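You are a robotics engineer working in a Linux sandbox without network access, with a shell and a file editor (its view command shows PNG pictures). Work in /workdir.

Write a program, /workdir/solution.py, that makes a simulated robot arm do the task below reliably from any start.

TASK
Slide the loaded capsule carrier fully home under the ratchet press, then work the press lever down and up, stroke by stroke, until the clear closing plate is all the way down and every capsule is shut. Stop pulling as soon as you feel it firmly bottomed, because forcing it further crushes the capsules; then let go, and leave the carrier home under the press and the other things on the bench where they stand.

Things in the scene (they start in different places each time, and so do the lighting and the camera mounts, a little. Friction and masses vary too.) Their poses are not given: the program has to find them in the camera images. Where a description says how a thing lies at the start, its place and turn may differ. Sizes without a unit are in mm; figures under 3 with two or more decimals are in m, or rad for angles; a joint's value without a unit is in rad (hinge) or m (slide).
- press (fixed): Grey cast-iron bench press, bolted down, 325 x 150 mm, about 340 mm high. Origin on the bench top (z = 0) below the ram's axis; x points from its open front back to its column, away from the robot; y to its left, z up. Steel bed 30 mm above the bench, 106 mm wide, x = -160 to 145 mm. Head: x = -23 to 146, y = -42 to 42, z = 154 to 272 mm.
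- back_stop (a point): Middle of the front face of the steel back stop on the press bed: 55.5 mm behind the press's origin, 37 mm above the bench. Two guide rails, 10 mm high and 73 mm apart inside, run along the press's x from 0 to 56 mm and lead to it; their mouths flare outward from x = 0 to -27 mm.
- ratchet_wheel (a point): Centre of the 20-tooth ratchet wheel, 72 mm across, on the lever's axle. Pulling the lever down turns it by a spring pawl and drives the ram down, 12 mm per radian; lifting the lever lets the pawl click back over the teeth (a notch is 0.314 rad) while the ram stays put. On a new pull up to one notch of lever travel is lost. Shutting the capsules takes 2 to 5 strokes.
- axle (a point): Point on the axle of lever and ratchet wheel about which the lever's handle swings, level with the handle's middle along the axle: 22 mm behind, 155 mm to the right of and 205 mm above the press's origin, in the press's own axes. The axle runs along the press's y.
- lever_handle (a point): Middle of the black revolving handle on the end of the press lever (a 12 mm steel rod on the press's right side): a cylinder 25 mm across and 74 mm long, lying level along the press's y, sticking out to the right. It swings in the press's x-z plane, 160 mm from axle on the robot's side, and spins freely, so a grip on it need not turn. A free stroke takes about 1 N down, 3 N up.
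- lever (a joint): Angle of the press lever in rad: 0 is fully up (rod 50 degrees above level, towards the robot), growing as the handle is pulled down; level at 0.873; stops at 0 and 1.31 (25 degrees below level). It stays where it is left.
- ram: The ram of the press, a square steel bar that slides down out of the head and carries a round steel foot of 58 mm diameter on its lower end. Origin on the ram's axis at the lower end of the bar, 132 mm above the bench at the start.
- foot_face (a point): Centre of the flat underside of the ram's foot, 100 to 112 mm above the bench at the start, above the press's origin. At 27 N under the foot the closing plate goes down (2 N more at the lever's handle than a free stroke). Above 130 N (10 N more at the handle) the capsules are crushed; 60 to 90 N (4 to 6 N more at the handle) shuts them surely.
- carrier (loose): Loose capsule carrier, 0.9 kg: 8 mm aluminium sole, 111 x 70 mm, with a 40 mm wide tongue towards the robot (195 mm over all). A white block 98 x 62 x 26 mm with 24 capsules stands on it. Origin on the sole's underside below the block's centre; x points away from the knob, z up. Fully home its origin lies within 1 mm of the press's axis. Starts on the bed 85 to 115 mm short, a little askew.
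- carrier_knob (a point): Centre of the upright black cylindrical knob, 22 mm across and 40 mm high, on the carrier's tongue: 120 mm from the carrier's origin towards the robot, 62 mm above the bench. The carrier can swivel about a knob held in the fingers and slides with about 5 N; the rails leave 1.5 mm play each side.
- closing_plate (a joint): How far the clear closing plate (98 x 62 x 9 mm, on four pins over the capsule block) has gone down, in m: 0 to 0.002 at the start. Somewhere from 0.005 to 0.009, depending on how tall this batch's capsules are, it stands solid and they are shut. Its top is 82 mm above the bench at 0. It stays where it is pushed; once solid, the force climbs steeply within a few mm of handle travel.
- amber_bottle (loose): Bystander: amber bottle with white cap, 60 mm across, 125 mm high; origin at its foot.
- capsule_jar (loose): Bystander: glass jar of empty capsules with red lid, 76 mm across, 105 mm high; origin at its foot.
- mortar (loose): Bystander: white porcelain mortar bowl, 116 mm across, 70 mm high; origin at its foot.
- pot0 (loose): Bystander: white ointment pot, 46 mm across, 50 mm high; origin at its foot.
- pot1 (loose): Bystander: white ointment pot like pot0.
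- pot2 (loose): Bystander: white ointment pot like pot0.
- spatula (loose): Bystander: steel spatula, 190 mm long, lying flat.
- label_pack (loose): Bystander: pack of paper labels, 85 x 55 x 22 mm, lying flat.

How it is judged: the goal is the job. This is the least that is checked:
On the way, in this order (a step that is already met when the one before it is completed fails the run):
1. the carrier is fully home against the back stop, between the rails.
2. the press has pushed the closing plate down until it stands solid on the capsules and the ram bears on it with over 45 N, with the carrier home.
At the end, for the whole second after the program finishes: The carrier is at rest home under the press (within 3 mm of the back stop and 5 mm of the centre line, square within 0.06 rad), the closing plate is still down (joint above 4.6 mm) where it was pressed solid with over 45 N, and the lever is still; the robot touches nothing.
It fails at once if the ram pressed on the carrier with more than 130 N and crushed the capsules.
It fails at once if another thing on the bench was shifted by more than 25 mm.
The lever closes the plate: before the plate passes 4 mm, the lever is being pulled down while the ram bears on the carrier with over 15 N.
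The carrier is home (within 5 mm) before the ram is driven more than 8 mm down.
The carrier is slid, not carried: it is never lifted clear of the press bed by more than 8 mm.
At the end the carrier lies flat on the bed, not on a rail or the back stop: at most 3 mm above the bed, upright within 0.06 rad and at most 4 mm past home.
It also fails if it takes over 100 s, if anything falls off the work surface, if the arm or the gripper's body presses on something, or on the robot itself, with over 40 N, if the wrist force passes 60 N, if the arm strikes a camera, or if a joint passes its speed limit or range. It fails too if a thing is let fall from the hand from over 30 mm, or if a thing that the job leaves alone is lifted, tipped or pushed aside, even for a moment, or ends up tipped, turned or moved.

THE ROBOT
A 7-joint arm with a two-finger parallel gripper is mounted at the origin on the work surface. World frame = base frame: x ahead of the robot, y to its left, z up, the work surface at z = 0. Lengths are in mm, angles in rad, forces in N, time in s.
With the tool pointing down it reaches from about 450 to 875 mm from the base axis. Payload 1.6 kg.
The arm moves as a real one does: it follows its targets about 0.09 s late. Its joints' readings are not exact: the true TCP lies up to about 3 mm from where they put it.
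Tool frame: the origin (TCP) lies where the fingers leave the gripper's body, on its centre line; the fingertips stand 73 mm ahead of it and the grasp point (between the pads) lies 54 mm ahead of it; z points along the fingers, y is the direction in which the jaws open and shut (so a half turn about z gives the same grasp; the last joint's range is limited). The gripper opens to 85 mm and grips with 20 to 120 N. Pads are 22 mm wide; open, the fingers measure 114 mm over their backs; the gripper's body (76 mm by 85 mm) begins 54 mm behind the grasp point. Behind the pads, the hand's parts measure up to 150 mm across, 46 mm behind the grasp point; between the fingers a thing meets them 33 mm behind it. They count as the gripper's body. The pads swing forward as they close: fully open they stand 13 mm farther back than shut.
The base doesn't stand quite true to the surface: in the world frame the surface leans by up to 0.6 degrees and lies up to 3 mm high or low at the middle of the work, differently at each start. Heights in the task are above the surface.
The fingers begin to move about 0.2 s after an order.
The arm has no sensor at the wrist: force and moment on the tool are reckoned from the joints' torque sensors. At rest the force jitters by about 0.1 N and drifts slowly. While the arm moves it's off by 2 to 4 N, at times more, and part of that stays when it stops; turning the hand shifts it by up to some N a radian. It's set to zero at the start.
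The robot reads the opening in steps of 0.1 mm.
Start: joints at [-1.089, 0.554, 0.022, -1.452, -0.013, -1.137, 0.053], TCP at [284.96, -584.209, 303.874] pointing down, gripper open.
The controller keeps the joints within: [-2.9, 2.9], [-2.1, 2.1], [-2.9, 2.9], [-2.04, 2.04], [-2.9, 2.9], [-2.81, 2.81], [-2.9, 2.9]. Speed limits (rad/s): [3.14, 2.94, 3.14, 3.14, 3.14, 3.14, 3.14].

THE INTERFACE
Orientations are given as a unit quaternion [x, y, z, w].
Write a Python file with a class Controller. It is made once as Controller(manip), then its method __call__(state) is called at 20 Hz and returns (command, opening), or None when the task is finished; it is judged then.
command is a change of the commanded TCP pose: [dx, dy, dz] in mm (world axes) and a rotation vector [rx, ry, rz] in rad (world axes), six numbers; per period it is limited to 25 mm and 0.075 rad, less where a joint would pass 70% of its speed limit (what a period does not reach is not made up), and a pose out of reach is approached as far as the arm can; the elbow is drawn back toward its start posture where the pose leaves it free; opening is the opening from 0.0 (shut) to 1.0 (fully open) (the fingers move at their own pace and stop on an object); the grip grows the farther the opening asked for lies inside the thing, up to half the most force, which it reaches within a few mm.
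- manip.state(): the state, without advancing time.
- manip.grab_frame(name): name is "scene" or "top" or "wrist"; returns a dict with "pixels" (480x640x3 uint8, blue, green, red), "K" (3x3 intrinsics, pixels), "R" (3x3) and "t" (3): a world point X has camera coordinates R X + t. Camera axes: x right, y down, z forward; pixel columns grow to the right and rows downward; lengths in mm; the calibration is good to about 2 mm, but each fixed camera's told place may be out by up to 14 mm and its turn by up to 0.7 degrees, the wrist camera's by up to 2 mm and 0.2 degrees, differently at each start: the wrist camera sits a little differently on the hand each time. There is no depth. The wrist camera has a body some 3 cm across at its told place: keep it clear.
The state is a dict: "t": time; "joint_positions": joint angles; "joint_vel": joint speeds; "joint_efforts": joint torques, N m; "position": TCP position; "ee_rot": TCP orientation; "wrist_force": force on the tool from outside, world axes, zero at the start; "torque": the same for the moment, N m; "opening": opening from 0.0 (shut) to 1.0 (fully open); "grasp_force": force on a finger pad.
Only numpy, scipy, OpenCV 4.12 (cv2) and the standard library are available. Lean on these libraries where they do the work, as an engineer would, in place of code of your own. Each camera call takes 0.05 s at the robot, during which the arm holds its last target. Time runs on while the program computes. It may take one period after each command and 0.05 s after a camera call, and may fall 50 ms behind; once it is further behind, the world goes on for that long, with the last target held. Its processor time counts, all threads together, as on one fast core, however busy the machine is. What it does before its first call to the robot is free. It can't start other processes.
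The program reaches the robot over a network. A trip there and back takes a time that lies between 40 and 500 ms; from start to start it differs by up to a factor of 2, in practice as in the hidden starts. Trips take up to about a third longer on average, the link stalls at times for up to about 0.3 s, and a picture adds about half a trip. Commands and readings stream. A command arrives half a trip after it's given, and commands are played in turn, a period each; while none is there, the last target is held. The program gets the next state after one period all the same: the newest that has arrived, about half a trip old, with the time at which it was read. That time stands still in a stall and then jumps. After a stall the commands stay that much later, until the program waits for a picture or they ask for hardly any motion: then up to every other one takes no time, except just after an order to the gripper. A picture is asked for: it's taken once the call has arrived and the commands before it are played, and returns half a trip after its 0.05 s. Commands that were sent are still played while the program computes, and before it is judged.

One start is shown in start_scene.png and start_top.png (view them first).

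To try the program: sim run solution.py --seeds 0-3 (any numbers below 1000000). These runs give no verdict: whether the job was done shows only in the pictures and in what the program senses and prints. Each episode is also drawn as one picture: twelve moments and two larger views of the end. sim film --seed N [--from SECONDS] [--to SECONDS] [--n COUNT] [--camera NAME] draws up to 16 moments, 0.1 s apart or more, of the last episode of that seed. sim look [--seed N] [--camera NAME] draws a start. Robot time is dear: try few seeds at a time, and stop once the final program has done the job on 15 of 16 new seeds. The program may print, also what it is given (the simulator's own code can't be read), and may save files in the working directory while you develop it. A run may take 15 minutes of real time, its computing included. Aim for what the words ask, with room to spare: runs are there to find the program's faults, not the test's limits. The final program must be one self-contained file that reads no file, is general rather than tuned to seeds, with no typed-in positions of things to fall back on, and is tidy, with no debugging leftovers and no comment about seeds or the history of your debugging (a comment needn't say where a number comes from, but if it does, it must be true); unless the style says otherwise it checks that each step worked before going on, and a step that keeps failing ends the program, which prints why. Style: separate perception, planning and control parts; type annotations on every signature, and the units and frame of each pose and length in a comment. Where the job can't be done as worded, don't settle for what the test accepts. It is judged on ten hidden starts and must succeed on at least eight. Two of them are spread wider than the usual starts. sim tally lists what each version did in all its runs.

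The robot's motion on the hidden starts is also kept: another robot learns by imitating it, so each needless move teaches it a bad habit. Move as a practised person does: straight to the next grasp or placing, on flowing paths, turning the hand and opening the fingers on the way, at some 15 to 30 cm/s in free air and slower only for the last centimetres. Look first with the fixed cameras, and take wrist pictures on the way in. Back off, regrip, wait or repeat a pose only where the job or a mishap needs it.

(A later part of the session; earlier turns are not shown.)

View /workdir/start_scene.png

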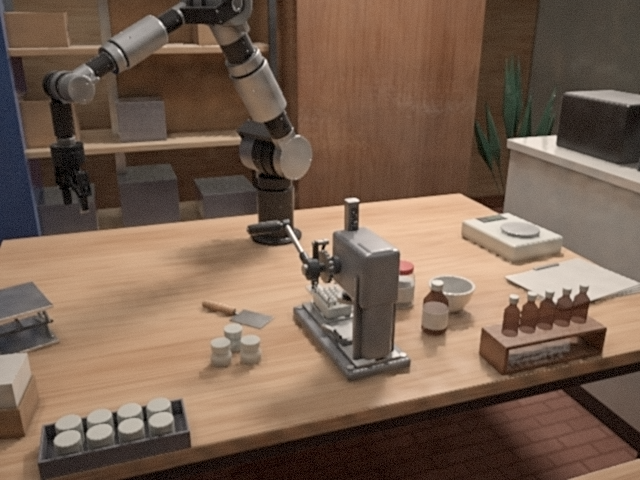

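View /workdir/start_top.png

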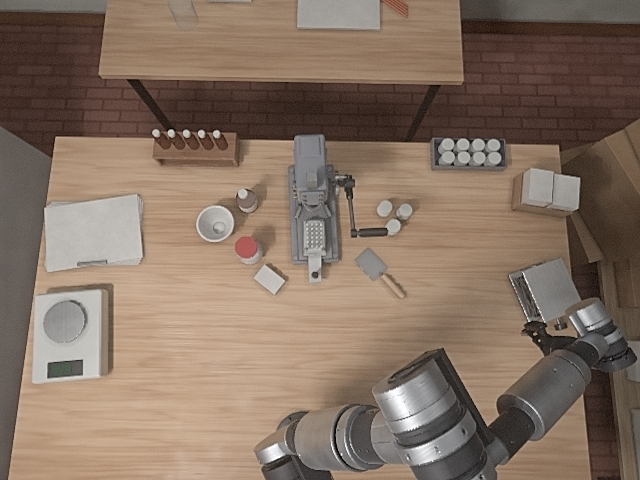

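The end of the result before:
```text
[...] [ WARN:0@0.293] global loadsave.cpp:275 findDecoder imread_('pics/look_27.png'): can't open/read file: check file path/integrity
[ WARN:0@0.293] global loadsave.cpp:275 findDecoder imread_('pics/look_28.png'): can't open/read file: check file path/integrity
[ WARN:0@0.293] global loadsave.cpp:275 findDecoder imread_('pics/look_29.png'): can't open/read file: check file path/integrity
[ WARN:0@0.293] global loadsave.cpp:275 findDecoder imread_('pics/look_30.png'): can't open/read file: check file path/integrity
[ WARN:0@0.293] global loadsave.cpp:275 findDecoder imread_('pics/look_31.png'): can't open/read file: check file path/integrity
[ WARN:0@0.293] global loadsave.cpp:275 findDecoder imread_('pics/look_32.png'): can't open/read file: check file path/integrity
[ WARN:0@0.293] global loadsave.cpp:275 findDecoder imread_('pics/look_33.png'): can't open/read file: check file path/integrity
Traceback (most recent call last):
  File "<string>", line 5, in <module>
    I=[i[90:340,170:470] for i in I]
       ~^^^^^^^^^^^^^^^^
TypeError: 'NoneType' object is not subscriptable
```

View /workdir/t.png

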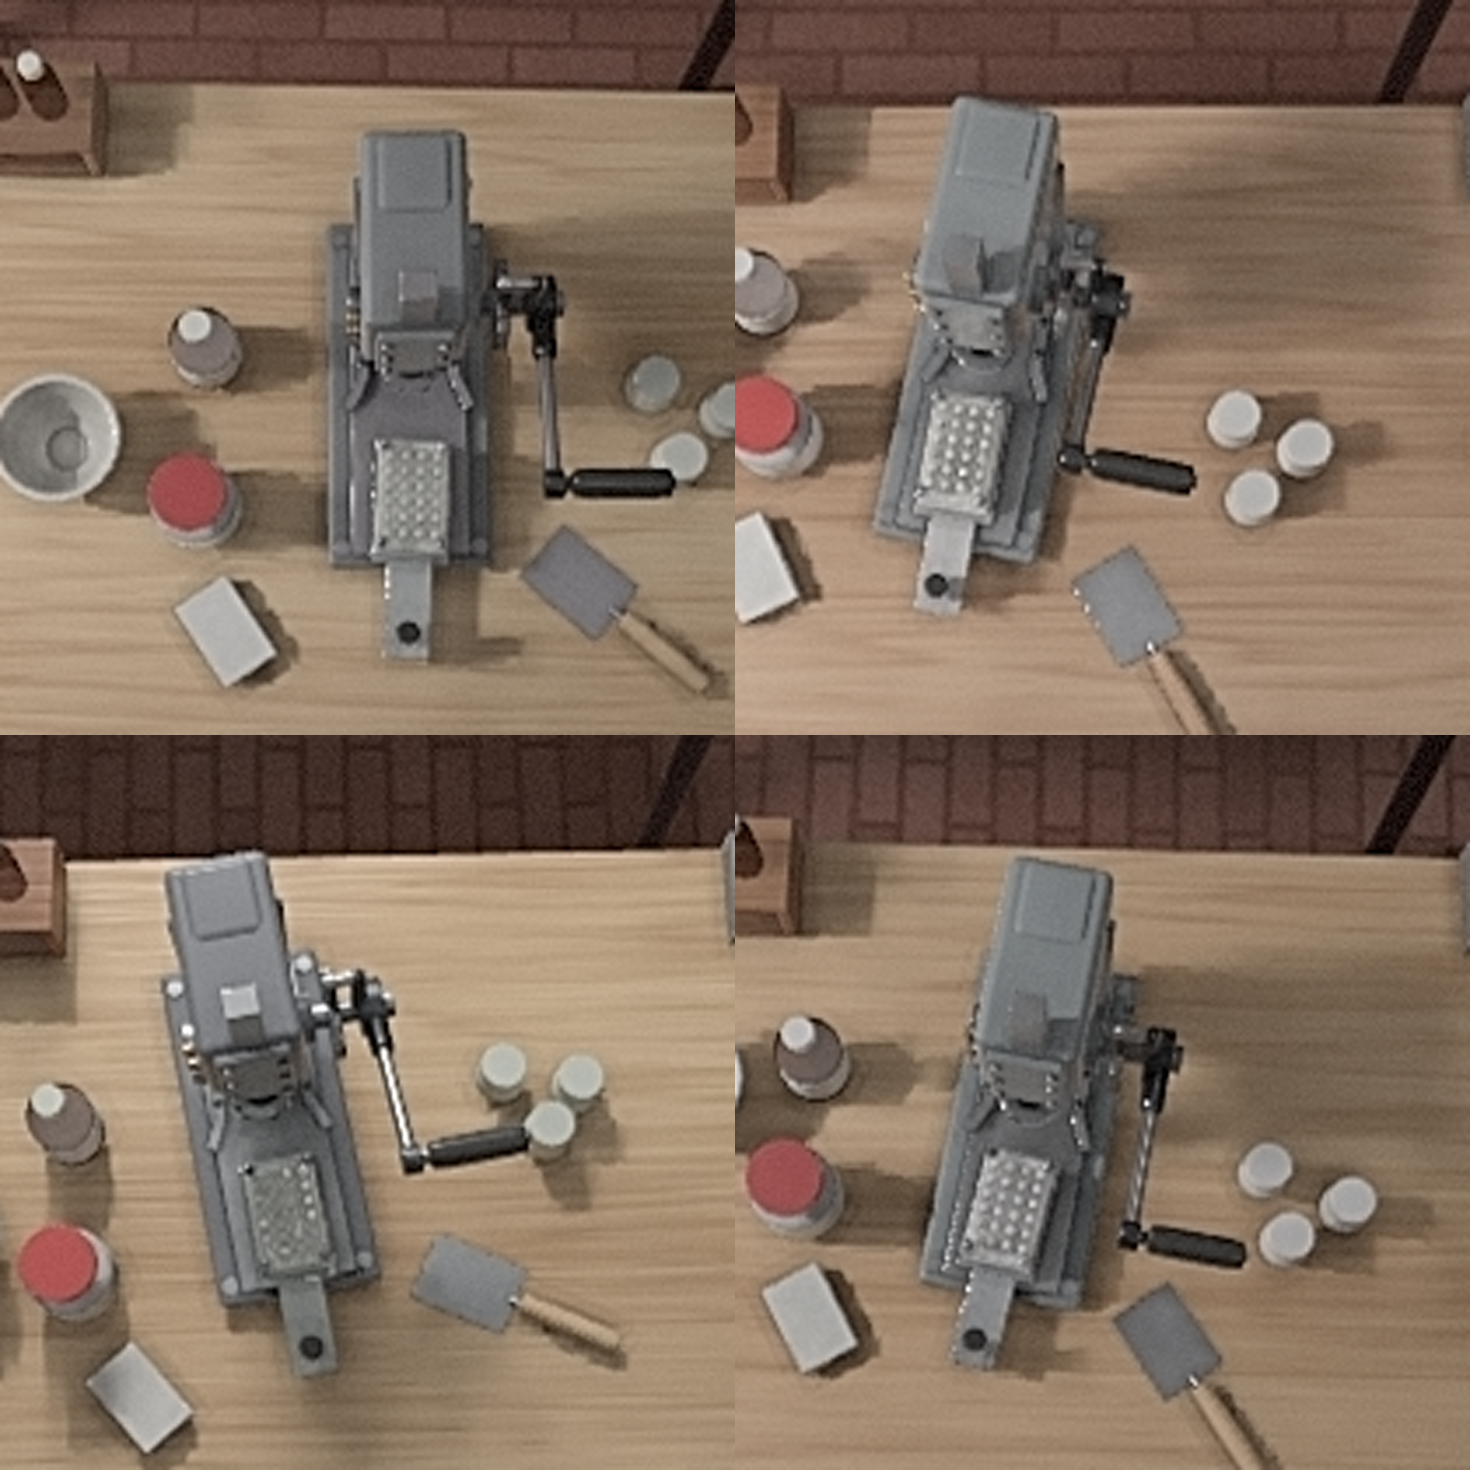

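```bash
cd /workdir; python3 -c "
import cv2,numpy as np
I=[cv2.imread('pics/look_%d.png'%s) for s in range(2,26)]
I=[i[90:340,170:470] for i in I]
cv2.imwrite('t.png',np.vstack([np.hstack(I[k*6:k*6+6]) for k in range(4)]))"
```

View /workdir/t.png

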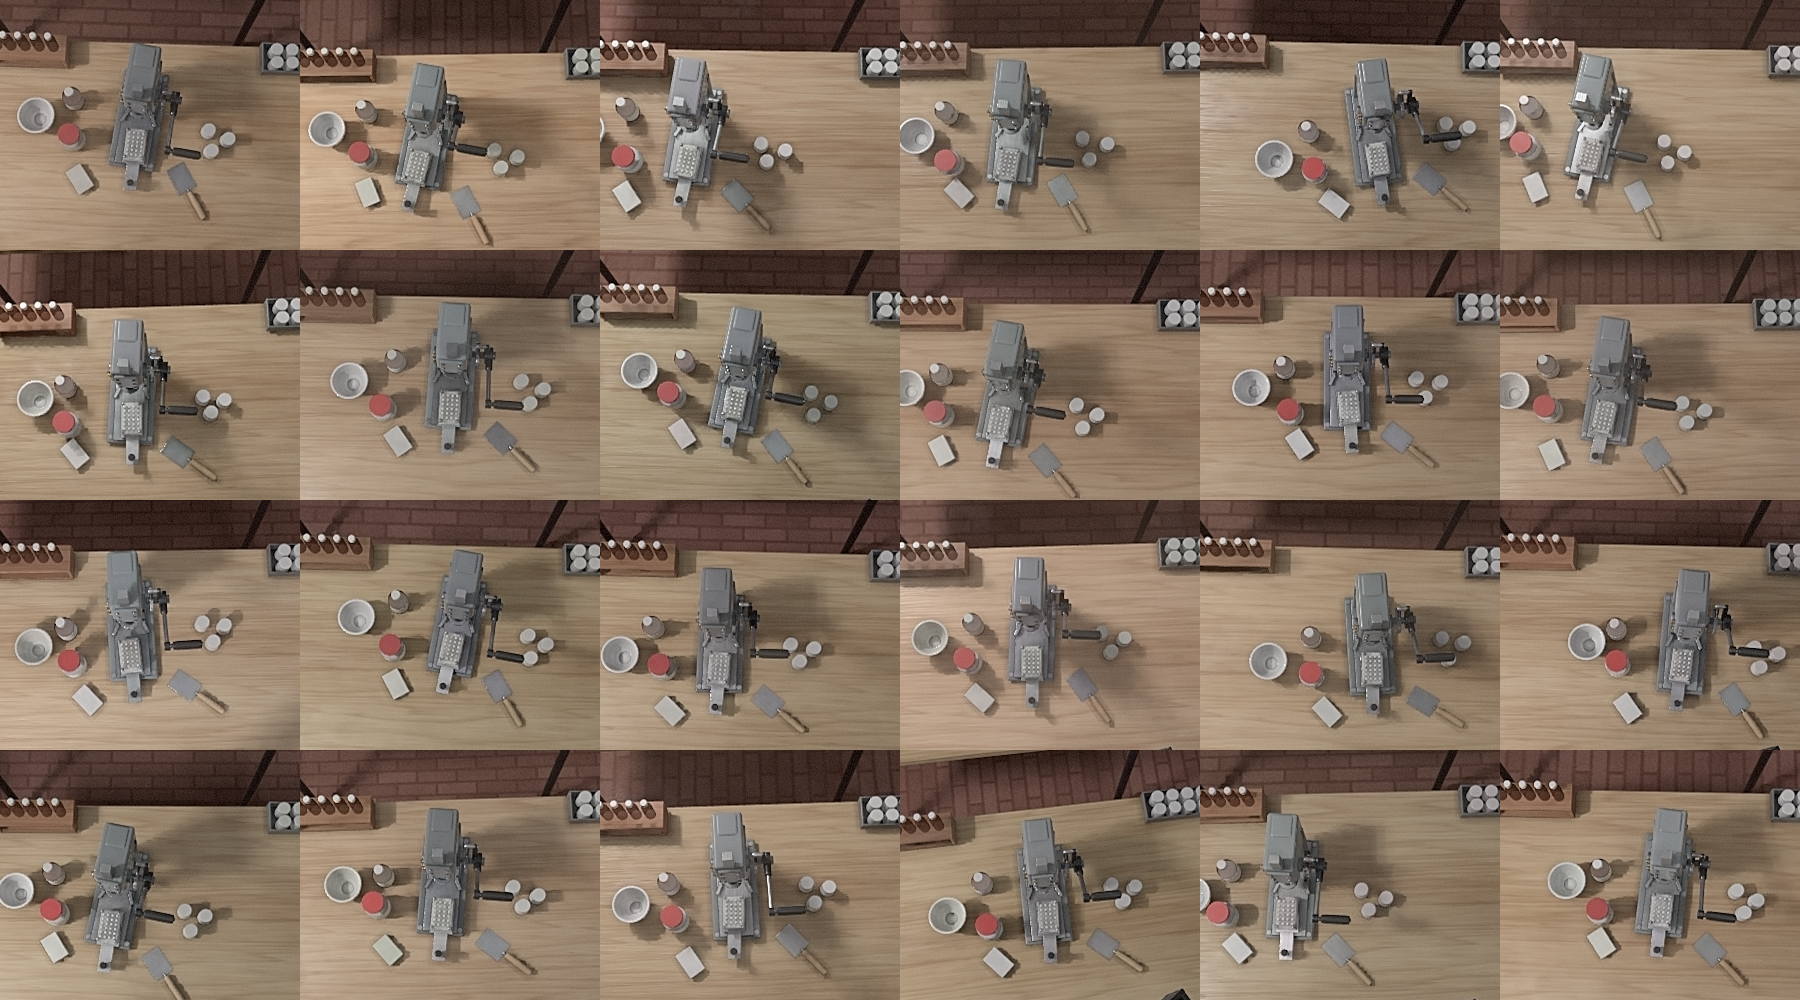

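```bash
cd /workdir; cat > c0.py <<'E'
import numpy as np, cv2
from scipy.optimize import minimize
from scipy.spatial.transform import Rotation as Rot
def proj(f,X):
    c=X@f['R'].T+f['t']; p=c@f['K'].T; return p[:,:2]/p[:,2:]
def box(x0,x1,y0,y1,z0,z1): return np.array([[x,y,z] for x in(x0,x1) for y in(y0,y1) for z in(z0,z1)],float)
PARTS=[box(-170,155,-75,75,0,20),box(-23,146,-42,42,154,272),box(80,146,-42,42,20,154)]
def W(p,X): return X@Rot.from_euler('z',p[2]).as_matrix().T+[p[0],p[1],0]
def grey(img):
    f=cv2.GaussianBlur(img.astype(np.float32),(0,0),0.8)
    return (f[...,2]-f[...,0])/(f.sum(2)+30)
def coarse(f):
    g=grey(f['pixels']); m=(g<0.045).astype(np.float32)
    xs=np.arange(350,1100,5.);ys=np.arange(-400,400,5.)
    def score(p):
        im=np.zeros(m.shape,np.uint8)
        for P in PARTS: cv2.fillConvexPoly(im,cv2.convexHull((proj(f,W(p,P))*16).astype(np.int32)),255,cv2.LINE_AA,4)
        return -(im/255*(2*m-1)).sum()
    b=min(((score((x,y,0)),x,y) for x in range(600,820,20) for y in range(-150,150,20)))
    r=minimize(score,[b[1],b[2],0],method='Nelder-Mead',options=dict(initial_simplex=np.array([b[1],b[2],0])+np.vstack([np.zeros(3),np.diag([15,15,.1])])))
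    return r.x
if __name__=='__main__':
    import glob,pickle
    O=[]
    for fn in sorted(glob.glob('data/p_*')):
        f=pickle.load(open(fn,'rb'))['top'];p=coarse(f);print(p)
        im=cv2.resize(f['pixels'],None,fx=3,fy=3)
        for P in PARTS: cv2.polylines(im,[cv2.convexHull((proj(f,W(p,P))*3+1).astype(np.int32))],True,(0,255,0))
        O.append(np.vstack([im[330:960,750:1250],cv2.cvtColor(cv2.resize(np.clip(grey(f['pixels'])*1500+40,0,255).astype(np.uint8),None,fx=3,fy=3),cv2.COLOR_GRAY2BGR)[330:960,750:1250]]))
    cv2.imwrite('t.png',np.hstack(O))
E
python3 c0.py
```

View /workdir/t.png

```text
[ 6.44816430e+02 -7.35808766e+01  2.37849046e-02]
[ 6.91524704e+02  3.78740292e+01 -2.16141401e-01]
[6.69791718e+02 5.30991642e+01 1.59692837e-01]
[ 6.81062949e+02  5.03433470e+00 -1.76864796e-01]
```

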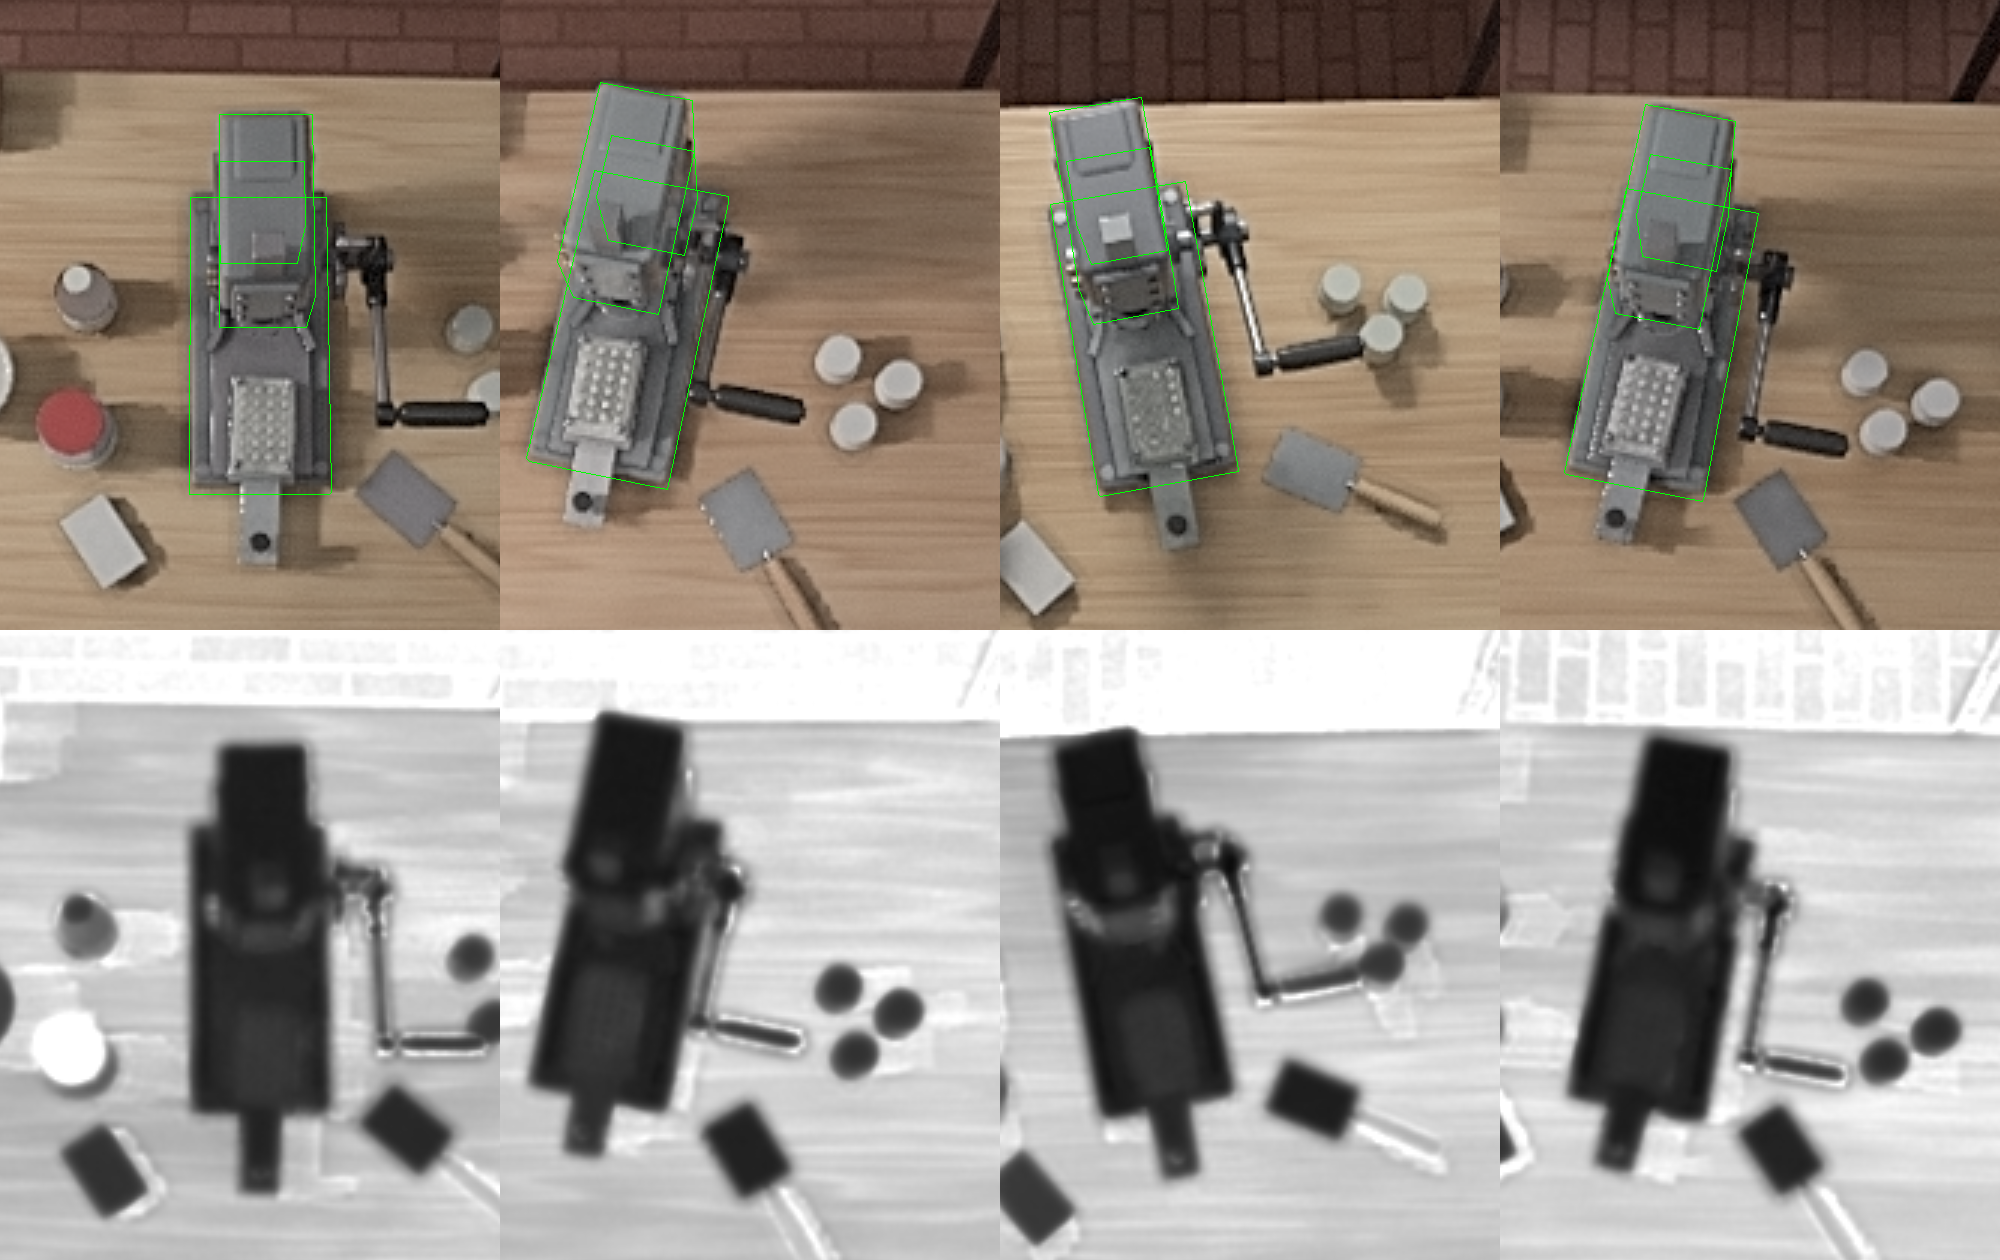

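```bash
cd /workdir; (sed '/^if __name__/,$d' c0.py; cat <<'E'
import pickle,time
def ori(yaw,tilt=0.,pyaw=0.):
    return Rot.from_euler('z',pyaw)*Rot.from_euler('y',-tilt)*Rot.from_euler('z',yaw)*Rot.from_euler('x',np.pi)
class Controller:
    def __init__(s,m):
        s.m=m; s.g=None; s.log=[]; s.fr=[]
    def move(s,p,R,v=250):
        d=p-s.p; r=(R*s.R.inv()).as_rotvec()
        n=int(max(np.linalg.norm(d)/v*1.5,np.linalg.norm(r)/1.3*1.5,.5)*20)
        u=np.linspace(0,1,n+1);u=u*u*(3-2*u)
        for k in np.diff(u): yield np.r_[d*k,r*k],1.
        s.p=p;s.R=R
        for k in range(8): yield np.zeros(6),1.
    def run(s):
        top=s.m.grab_frame('top'); s.top=top; s.scene=s.m.grab_frame('scene'); P=coarse(top); s.P=P
        s.p=s.st['position'].copy(); s.R=Rot.from_quat(s.st['ee_rot'])
        for x,y,z,yaw,tilt in [(-220,-120,400,-1.57,0),(-200,0,330,-1.57,0),(-220,0,240,-1.57,0),(-230,0,330,0,0.3),(-220,0,240,0,0.6),(-200,0,330,1.57,0),(-220,0,200,1.57,0),(-200,0,400,1.57,0),(-120,-155,450,1.57,0)]:
            yield from s.move(W(P,np.array([[x,y,z]]))[0],ori(yaw,tilt,P[2]))
            f=s.m.grab_frame('wrist'); f['st']=s.m.state(); s.fr.append(f)
            print(np.round(s.p),np.round(f['st']['position']-s.p,1),np.round(f['st']['joint_positions'],2),np.round(f['st']['wrist_force'],1))
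    def __call__(s,st):
        s.st=st; s.log.append(st)
        if s.g is None: s.g=s.run()
        r=next(s.g,None)
        if r is None: pickle.dump(dict(log=s.log,fr=s.fr,top=s.top,scene=s.scene,P=s.P),open('/workdir/data/w_%d.pkl'%(time.time()*1000),'wb'))
        return r
E
) > probe2.py; sim run probe2.py --seeds 0; python3 -c "
import pickle,glob,cv2,numpy as np
d=pickle.load(open(sorted(glob.glob('data/w_*'))[-1],'rb'))
I=[f['pixels'] for f in d['fr']]
cv2.imwrite('t.png',np.vstack([np.hstack(I[k*3:k*3+3]) for k in range(3)]))"
```

View /workdir/t.png

```text
seed 0: ran (19.06 s, 0.06 s of it while the program computed)
  peaks (forces smoothed over 0.04 s; joint_speed as a share of its limit): {'wrist_N': 1.27, 'joint_speed': 0.7}
  printed:
    [451. -33. 400.] [ 0.1 -0.7  0.4] [-0.05  0.12  0.05 -1.83 -0.01 -1.2   1.78] [ 4.7 -2.6 -1.8]
    [496.  80. 330.] [ 0.1 -0.8  1.2] [ 0.16  0.26  0.07 -1.83 -0.02 -1.05  2.02] [ 4.6 -1.9 -1.5]
    [477.  85. 240.] [ 0.1 -0.5  0.9] [ 0.23  0.35  0.01 -1.97 -0.   -0.82  2.02] [ 3.5 -1.4 -0.3]
    [467.  87. 330.] [ 0.1 -0.5  0.8] [ 0.47  0.16 -0.17 -2.03 -0.19 -0.7   0.65] [-7.8 -2.3 -2.9]
    [477.  85. 240.] [-4.5  2.8 25.7] [ 1.06  0.52 -0.91 -2.04  0.51 -0.38  0.08] [-7.2 -1.5 -3.9]
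    [496.  80. 330.] [-5.3  2.4 24.1] [ 0.55  0.35 -0.35 -1.71  0.   -1.17 -1.14] [ -8.6 -14.7  -0.1]
    [477.  85. 200.] [-5.7  2.3 24. ] [ 0.53  0.47 -0.31 -1.91  0.03 -0.85 -1.12] [-10.5 -13.7   1.2]
    [496.  80. 400.] [-5.4  2.3 23.8] [ 0.48  0.27 -0.26 -1.61 -0.05 -1.33 -1.11] [ -8.7 -13.   -0.6]
    [541. -88. 450.] [-5.3  2.8 24. ] [ 0.12  0.31 -0.23 -1.44 -0.06 -1.43 -1.45] [-11.  -15.1  -1.8]
seed 0 drawn, picture: /workdir/pics/film_5_0.png
1 run
```

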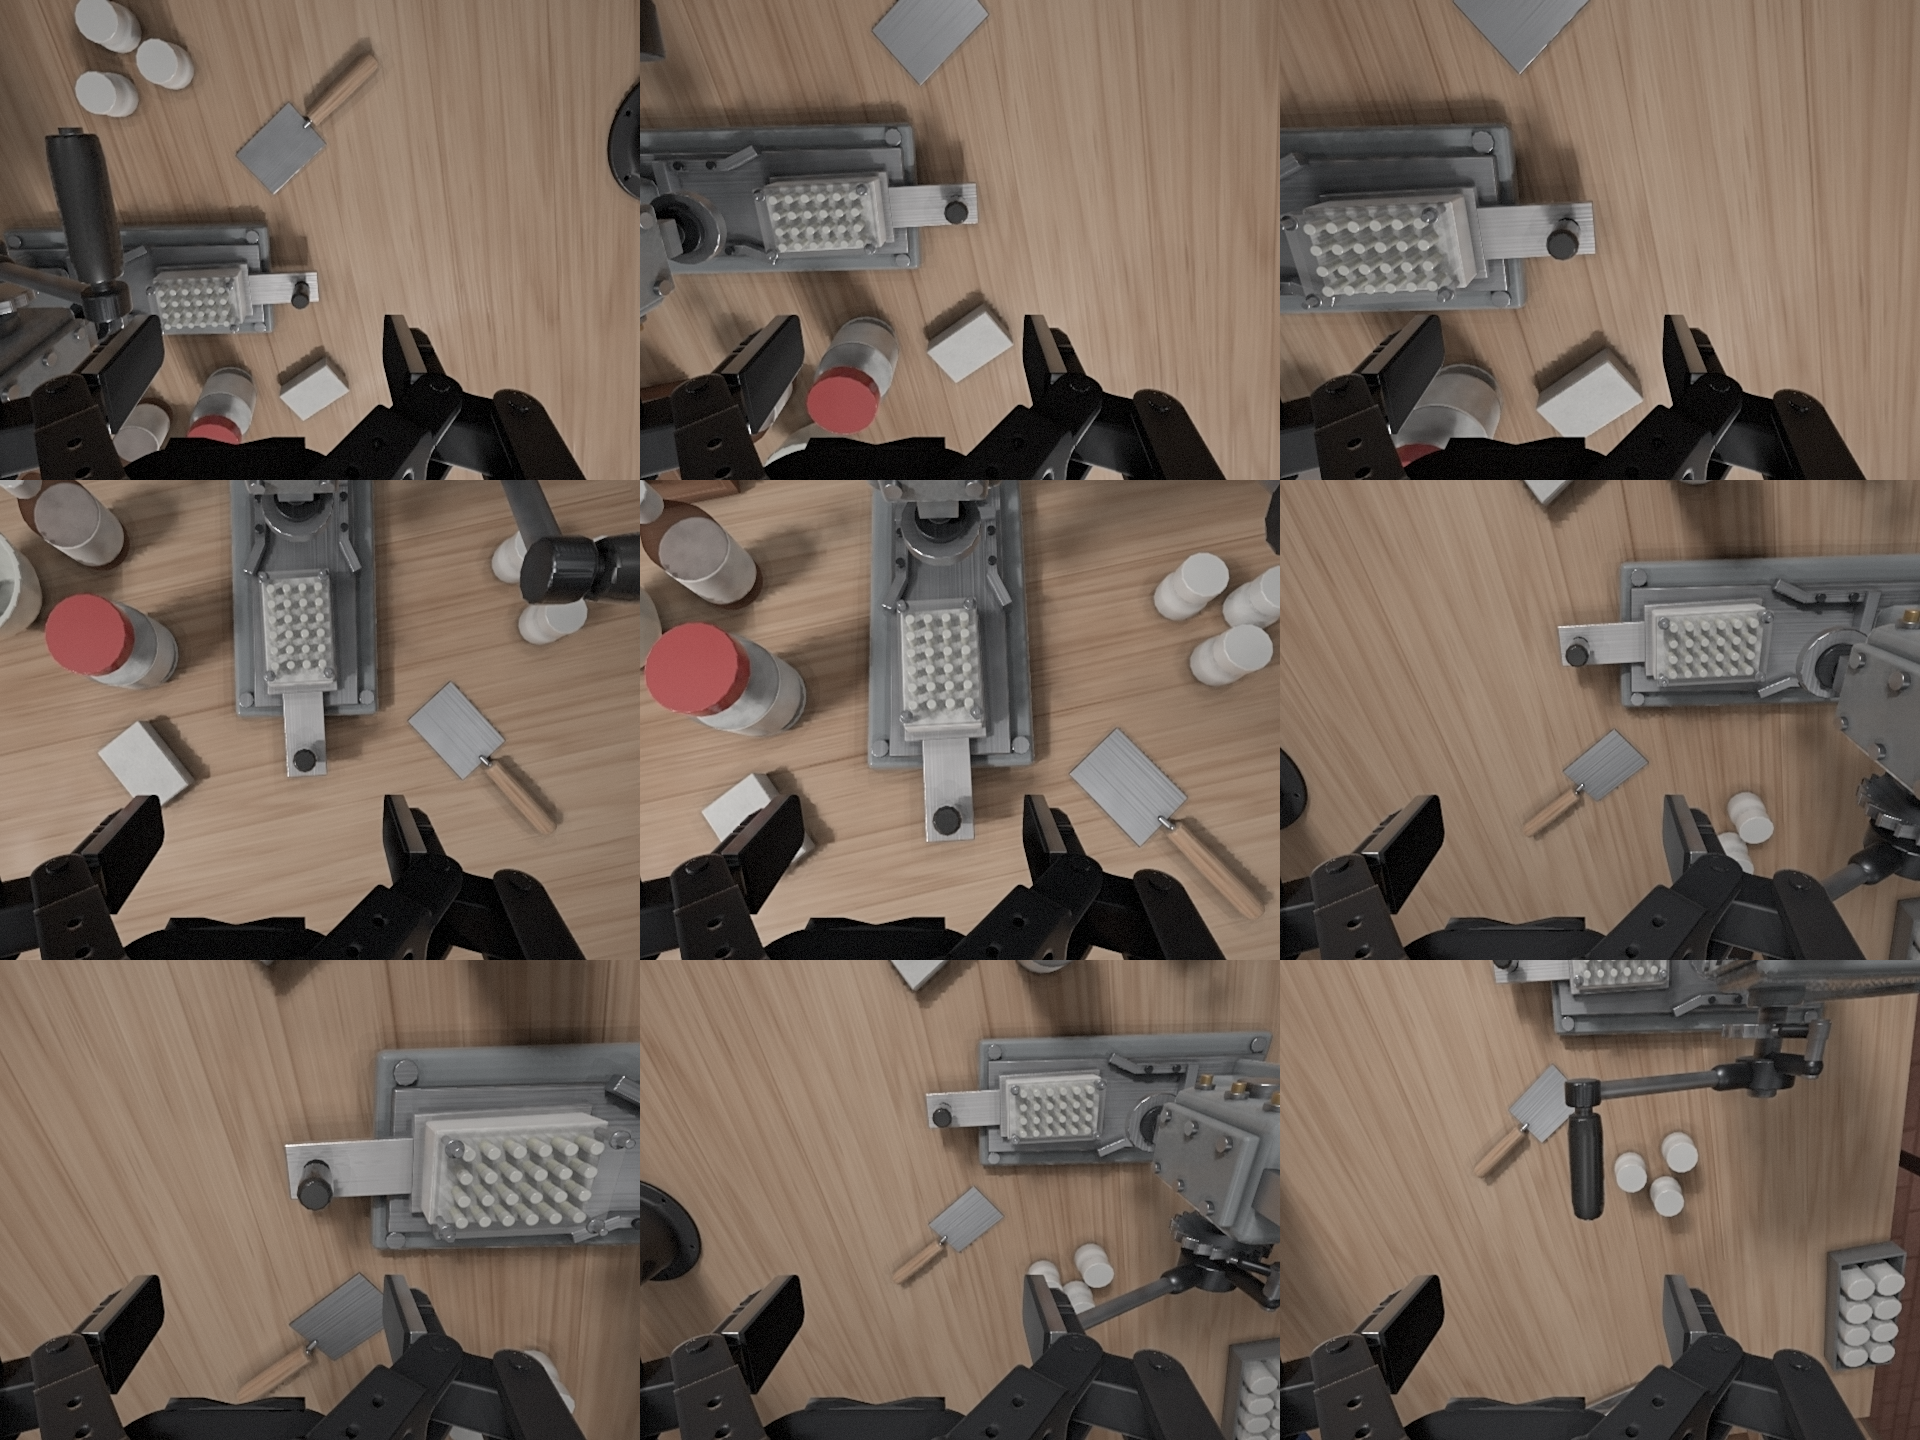

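```bash
cd /workdir; cat > kin.py <<'E'
import numpy as np
from scipy.spatial.transform import Rotation as Rot
AX=np.array([[0,0,1],[0,1,0],[0,0,1],[0,-1,0],[0,0,1],[0,-1,0],[0,0,1]],float)
def fk(q,L,jac=False):
    R=np.eye(3);p=np.zeros(3);A=[];O=[]
    off={1:[0,0,L[0]],3:[L[4],0,L[1]],5:[L[5],0,L[2]]}
    for i in range(7):
        if i in off: p=p+R@off[i]
        A.append(R@AX[i]);O.append(p)
        R=R@Rot.from_rotvec(AX[i]*q[i]).as_matrix()
    p=p+R@[L[6],0,L[3]]
    if jac: return p,R,np.array([np.r_[np.cross(a,p-o)/1000,a] for a,o in zip(A,O)]).T
    return p,R
if __name__=='__main__':
    import pickle,glob
    from scipy.optimize import least_squares
    d=pickle.load(open(sorted(glob.glob('data/w_*'))[-1],'rb'));lg=d['log'][::4]
    r=least_squares(lambda L:np.concatenate([fk(s['joint_positions'],L)[0]-s['position'] for s in lg]),[300,400,400,200,0,0,0])
    print(r.x,np.abs(r.fun).max())
    for s in lg[::20]: print((Rot.from_matrix(fk(s['joint_positions'],r.x)[1]).inv()*Rot.from_quat(s['ee_rot'])).as_rotvec())
    np.set_printoptions(precision=2,suppress=True,linewidth=200)
    for s in d['log'][:130:2]: print('%.2f'%s['t'],s['position'].round(),s['joint_vel'],s['wrist_force'],fk(s['joint_positions'],r.x,1)[2].T@np.r_[s['wrist_force'],s['torque']])
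E
python3 kin.py
```

```text
[433.71693636 387.68523487 441.16572201 208.06560405  21.94253017
  44.59237348  -5.49830805] 48.80617855761784
[ 2.96911943e-16 -2.01290460e-16  3.14141589e+00]
[7.47601622e-17 1.26360001e-16 3.14141589e+00]
[0.         0.         3.14141589]
[-1.41686686e-16  1.74383613e-16  3.14141589e+00]
0.00 [ 285. -584.  303.] [-0.   -0.   -0.   -0.    0.    0.01  0.  ] [0. 0. 0.] [-0. -0. -0.  0.  0.  0.  0.]
0.44 [ 285. -584.  303.] [ 0. -0.  0.  0. -0.  0.  0.] [-0.24 -0.32  0.04] [-0.23 -0.09 -0.23  0.13 -0.11  0.08  0.01]
0.54 [ 285. -584.  304.] [ 0.   -0.01  0.   -0.   -0.    0.    0.02] [-0.34 -0.85 -0.07] [-0.46 -0.11 -0.5   0.31 -0.26  0.21  0.04]
0.65 [ 285. -582.  304.] [ 0.05 -0.05 -0.02 -0.07  0.    0.02  0.07] [ 0.01 -0.38  0.43] [-0.11 -0.36 -0.1   0.37 -0.03  0.13  0.  ]
0.72 [ 286. -579.  305.] [ 0.06 -0.06 -0.03 -0.08  0.02  0.03  0.09] [-0.49  0.49 -2.33] [-0.08  1.65 -0.15 -1.35 -0.17 -0.32 -0.04]
0.84 [ 288. -572.  306.] [ 0.11 -0.1  -0.04 -0.13  0.03  0.03  0.12] [-0.74 -0.92 -0.76] [-0.7   0.32 -0.79 -0.02 -0.44  0.16  0.05]
0.94 [ 291. -564.  307.] [ 0.14 -0.12 -0.05 -0.17  0.03  0.05  0.19] [-0.37 -2.06 -0.39] [-0.88 -0.18 -0.94  0.78 -0.46  0.55  0.09]
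1.04 [ 294. -554.  309.] [ 0.19 -0.16 -0.06 -0.22  0.03  0.05  0.24] [-1.73 -0.42 -0.66] [-1.01  0.56 -1.12 -0.59 -0.67 -0.22  0.01]
1.14 [ 298. -541.  311.] [ 0.21 -0.18 -0.06 -0.24  0.03  0.06  0.29] [-0.32 -0.97 -1.27] [-0.49  0.59 -0.56 -0.12 -0.33  0.2   0.04]
1.25 [ 303. -526.  314.] [ 0.25 -0.2  -0.07 -0.26  0.03  0.06  0.34] [-0.23 -2.04  0.38] [-0.84 -0.67 -0.9   1.13 -0.42  0.61  0.1 ]
1.34 [ 307. -511.  317.] [ 0.28 -0.22 -0.07 -0.28  0.03  0.06  0.38] [-0.12 -1.89 -0.57] [-0.73 -0.07 -0.8   0.69 -0.4   0.55  0.09]
1.45 [ 313. -492.  320.] [ 0.3  -0.23 -0.07 -0.28  0.03  0.05  0.43] [ 0.01 -1.34 -1.63] [-0.49  0.66 -0.54  0.02 -0.3   0.36  0.06]
1.55 [ 318. -473.  324.] [ 0.34 -0.24 -0.06 -0.29  0.02  0.04  0.47] [ 0.52 -0.34 -1.51] [ 0.11  0.72  0.11 -0.26  0.04  0.16  0.01]
1.64 [ 324. -455.  327.] [ 0.36 -0.25 -0.06 -0.28  0.02  0.04  0.52] [ 2.27 -0.97 -0.61] [ 0.6  -0.22  0.67  1.08  0.46  0.77  0.03]
1.75 [ 331. -433.  331.] [ 0.38 -0.26 -0.05 -0.28  0.01  0.02  0.56] [-0.08 -0.16 -2.44] [-0.1   1.37 -0.13 -0.96 -0.15 -0.08  0.01]
1.85 [ 337. -411.  335.] [ 0.4  -0.26 -0.03 -0.27  0.    0.01  0.61] [ 1.91 -1.76 -0.89] [ 0.04 -0.2   0.04  1.26  0.09  0.95  0.08]
1.94 [ 343. -390.  338.] [ 0.42 -0.26 -0.02 -0.25  0.    0.    0.64] [ 1.29 -0.4  -0.95] [0.31 0.21 0.34 0.35 0.23 0.4  0.02]
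2.05 [ 351. -366.  343.] [ 0.43 -0.25 -0.   -0.23 -0.   -0.    0.69] [ 2.23 -2.1  -0.79] [-0.08 -0.35 -0.09  1.57  0.04  1.11  0.08]
2.15 [ 358. -342.  347.] [ 0.45 -0.24 -0.   -0.21 -0.01 -0.03  0.72] [ 1.16 -0.41 -0.5 ] [ 0.2  -0.03  0.21  0.51  0.15  0.42  0.02]
2.25 [ 364. -319.  351.] [ 0.45 -0.23  0.03 -0.19 -0.02 -0.04  0.74] [ 1.02 -1.93 -0.32] [-0.5  -0.33 -0.54  1.12 -0.29  0.76  0.07]
2.35 [ 372. -296.  355.] [ 0.45 -0.21  0.06 -0.16 -0.02 -0.05  0.76] [ 2.44 -2.98 -2.01] [-0.59  0.16 -0.63  1.44 -0.36  1.3   0.1 ]
2.44 [ 378. -274.  359.] [ 0.44 -0.2   0.07 -0.14 -0.02 -0.06  0.77] [ 2.88 -1.44 -1.67] [0.13 0.08 0.14 1.28 0.13 1.14 0.03]
2.55 [ 386. -249.  363.] [ 0.44 -0.17  0.09 -0.1  -0.02 -0.07  0.78] [ 3.61 -2.24 -0.93] [-0.13 -0.53 -0.14  2.22 -0.04  1.57  0.05]
2.65 [ 393. -226.  367.] [ 0.42 -0.15  0.11 -0.08 -0.02 -0.08  0.77] [ 2.19 -2.08 -2.05] [-0.47  0.39 -0.5   0.88 -0.33  0.97  0.07]
2.75 [ 399. -203.  371.] [ 0.41 -0.13  0.11 -0.05 -0.02 -0.08  0.76] [ 2.82 -2.67 -0.29] [-0.68 -0.71 -0.72  2.12 -0.49  1.39  0.08]
2.85 [ 406. -182.  375.] [ 0.39 -0.11  0.11 -0.02 -0.01 -0.08  0.74] [ 3.11 -3.24 -1.  ] [-0.96 -0.41 -1.01  2.03 -0.71  1.48  0.08]
2.94 [ 412. -163.  378.] [ 0.38 -0.08  0.12  0.   -0.01 -0.08  0.71] [ 4.1  -2.33  0.43] [-0.46 -1.23 -0.48  2.96 -0.39  1.76  0.03]
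3.05 [ 418. -141.  382.] [ 0.35 -0.06  0.11 -0.   -0.01 -0.08  0.67] [ 5.79 -3.39 -2.32] [-0.82 -0.25 -0.86  2.87 -0.67  2.32  0.02]
3.15 [ 423. -122.  384.] [ 0.33 -0.04  0.1   0.04 -0.01 -0.08  0.62] [ 3.7  -2.02 -1.68] [-0.54 -0.05 -0.57  1.7  -0.45  1.45  0.01]
3.25 [ 428. -105.  387.] [ 0.31 -0.02  0.09  0.05 -0.01 -0.07  0.57] [ 3.89 -2.83 -0.33] [-0.98 -0.77 -1.02  2.43 -0.82  1.61  0.03]
3.35 [433. -89. 390.] [ 0.28 -0.01  0.08  0.06 -0.01 -0.07  0.52] [ 3.62 -3.93 -0.66] [-1.61 -0.57 -1.67  2.16 -1.31  1.52  0.09]
3.45 [437. -75. 393.] [ 0.26  0.    0.06  0.07 -0.01 -0.06  0.46] [ 3.39 -2.37  0.79] [-0.93 -1.16 -0.96  2.48 -0.82  1.4   0.02]
3.55 [441. -63. 395.] [ 0.23 -0.    0.04  0.06 -0.01 -0.05  0.39] [ 3.03 -2.55 -1.57] [-1.08  0.11 -1.12  1.19 -0.88  1.12  0.03]
3.65 [444. -52. 397.] [ 0.2   0.01  0.02  0.06 -0.   -0.05  0.32] [ 3.71 -1.85 -1.16] [-0.74 -0.21 -0.77  1.72 -0.66  1.38 -0.01]
3.75 [446. -44. 399.] [ 0.16  0.03  0.    0.06 -0.01 -0.04  0.24] [ 3.54 -2.37 -2.44] [-1.04  0.46 -1.08  1.04 -0.85  1.26  0.01]
3.84 [448. -38. 400.] [ 0.13  0.03 -0.    0.05 -0.01 -0.03  0.17] [ 3.12 -3.53 -0.76] [-1.64 -0.31 -1.7   1.53 -1.34  1.17  0.06]
3.95 [450. -33. 400.] [ 0.09  0.03 -0.03  0.03 -0.   -0.01  0.07] [ 3.16 -2.82 -0.71] [-1.33 -0.31 -1.38  1.53 -1.12  1.16  0.05]
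4.04 [451. -32. 400.] [ 0.06  0.02 -0.07  0.02 -0.   -0.01  0.01] [ 3.57 -1.75 -0.53] [-0.78 -0.46 -0.81  1.85 -0.7   1.32 -0.01]
4.15 [451. -33. 400.] [ 0.05  0.01 -0.07  0.02  0.   -0.    0.  ] [ 4.33 -1.72 -0.43] [-0.72 -0.69 -0.75  2.36 -0.69  1.64 -0.05]
4.25 [451. -33. 400.] [ 0.06  0.01 -0.06  0.01 -0.   -0.   -0.01] [ 5.35 -2.17 -0.52] [-0.91 -0.82 -0.94  2.89 -0.86  2.   -0.06]
4.56 [451. -33. 400.] [ 0.  0. -0. -0.  0.  0.  0.] [ 4.64 -2.8  -1.16] [-1.26 -0.36 -1.31  2.2  -1.08  1.71 -0.01]
4.65 [451. -33. 400.] [ 0.06  0.02 -0.01  0.   -0.    0.    0.07] [ 3.67 -3.96 -1.15] [-1.84 -0.19 -1.91  1.66 -1.49  1.35  0.04]
4.75 [454. -27. 398.] [ 0.18  0.1   0.01 -0.02  0.    0.16  0.23] [ 4.28 -5.03 -0.74] [-2.37 -0.51 -2.45  2.16 -1.85  1.56  0.04]
4.86 [460. -12. 388.] [ 0.28  0.19  0.1  -0.06 -0.01  0.23  0.36] [ 3.62 -4.57 -0.92] [-2.24 -0.34 -2.34  1.69 -1.76  1.29  0.06]
4.96 [467.   7. 376.] [ 0.33  0.25  0.12 -0.03 -0.04  0.27  0.43] [ 2.78 -3.55 -0.74] [-1.81 -0.23 -1.91  1.2  -1.4   0.9   0.06]
5.06 [476.  28. 363.] [ 0.34  0.28  0.11 -0.   -0.04  0.27  0.44] [ 5.26 -3.99 -0.5 ] [-2.18 -0.95 -2.33  2.72 -1.77  1.77  0.02]
5.15 [483.  47. 351.] [ 0.32  0.28  0.09  0.   -0.05  0.23  0.39] [ 2.45 -2.92  1.04] [-1.61 -1.1  -1.74  1.67 -1.28  0.78  0.07]
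5.26 [490.  66. 338.] [ 0.25  0.23  0.04  0.04 -0.03  0.17  0.28] [ 4.66 -3.65  0.59] [-2.18 -1.39 -2.39  2.68 -1.76  1.44  0.05]
5.36 [494.  77. 331.] [ 0.15  0.12  0.    0.04 -0.02  0.08  0.13] [ 4.66 -2.82  0.24] [-1.81 -1.25 -2.    2.61 -1.49  1.46  0.02]
5.46 [496.  81. 329.] [ 0.06  0.   -0.05  0.02 -0.    0.01  0.01] [ 4.14 -3.88 -0.79] [-2.32 -0.56 -2.57  1.75 -1.77  1.15  0.06]
5.55 [496.  80. 330.] [ 0.03 -0.   -0.08  0.01  0.    0.    0.  ] [ 4.5  -2.36 -0.67] [-1.55 -0.76 -1.7   2.22 -1.23  1.42 -0.03]
5.66 [496.  79. 330.] [ 0.04  0.   -0.06  0.01  0.03  0.   -0.02] [ 3.96 -2.67 -1.23] [-1.67 -0.3  -1.83  1.61 -1.26  1.17 -0.  ]
5.95 [496.  80. 331.] [ 0.  0.  0.  0.  0. -0. -0.] [ 4.85 -2.81 -1.7 ] [-1.82 -0.29 -2.    1.97 -1.4   1.49 -0.02]
6.05 [497.  80. 330.] [ 0.05  0.04 -0.05 -0.09  0.01  0.19  0.  ] [ 4.08 -2.16  0.34] [-1.43 -1.08 -1.56  2.3  -1.11  1.24 -0.02]
6.15 [494.  81. 317.] [ 0.09  0.14 -0.08 -0.32  0.01  0.45  0.02] [ 5.84 -1.24  1.65] [-1.08 -2.35 -1.2   4.11 -1.01  2.04 -0.11]
6.25 [489.  82. 296.] [ 0.11  0.22 -0.08 -0.4   0.01  0.59  0.04] [ 4.75 -1.46  0.69] [-1.09 -1.68 -1.24  3.13 -0.95  1.64 -0.08]
6.35 [484.  83. 271.] [ 0.12  0.24 -0.09 -0.36  0.02  0.58  0.02] [ 4.8  -2.76  0.52] [-1.71 -1.64 -2.    2.99 -1.35  1.55 -0.02]
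6.45 [479.  84. 251.] [ 0.12  0.2  -0.1  -0.22  0.04  0.39 -0.  ] [ 4.18 -1.92 -0.44] [-1.23 -1.13 -1.48  2.47 -0.99  1.41 -0.04]
6.54 [477.  84. 241.] [ 0.06  0.08 -0.07 -0.05  0.03  0.11 -0.01] [ 4.25 -2.37 -1.13] [-1.44 -0.85 -1.75  2.28 -1.1   1.4  -0.03]
6.65 [477.  84. 240.] [ 0.03 -0.01 -0.04  0.    0.02  0.01 -0.02] [ 4.43 -1.98  0.02] [-1.27 -1.42 -1.55  2.77 -0.99  1.47 -0.04]
6.73 [476.  84. 240.] [ 0.03 -0.   -0.04  0.    0.02 -0.   -0.02] [ 4.78 -1.53 -0.65] [-1.08 -1.24 -1.32  2.86 -0.87  1.61 -0.07]
7.03 [477.  84. 241.] [ 0.01 -0.   -0.    0.    0.    0.   -0.  ] [ 3.52 -1.97 -1.18] [-1.21 -0.49 -1.45  1.73 -0.86  1.08 -0.02]
7.13 [477.  84. 241.] [ 0.01 -0.   -0.01  0.    0.   -0.   -0.03] [ 3.38 -1.43 -0.42] [-0.93 -0.87 -1.14  1.98 -0.72  1.12 -0.04]
7.23 [477.  85. 241.] [ 0.03 -0.   -0.02 -0.   -0.03  0.   -0.15] [ 5.15 -1.25 -1.6 ] [-0.99 -0.92 -1.21  2.85 -0.8   1.75 -0.08]
7.32 [477.  85. 242.] [ 0.04 -0.04  0.    0.   -0.13  0.   -0.29] [ 4.17 -3.19 -1.36] [-1.84 -0.54 -2.2   1.93 -1.26  1.21  0.02]
```

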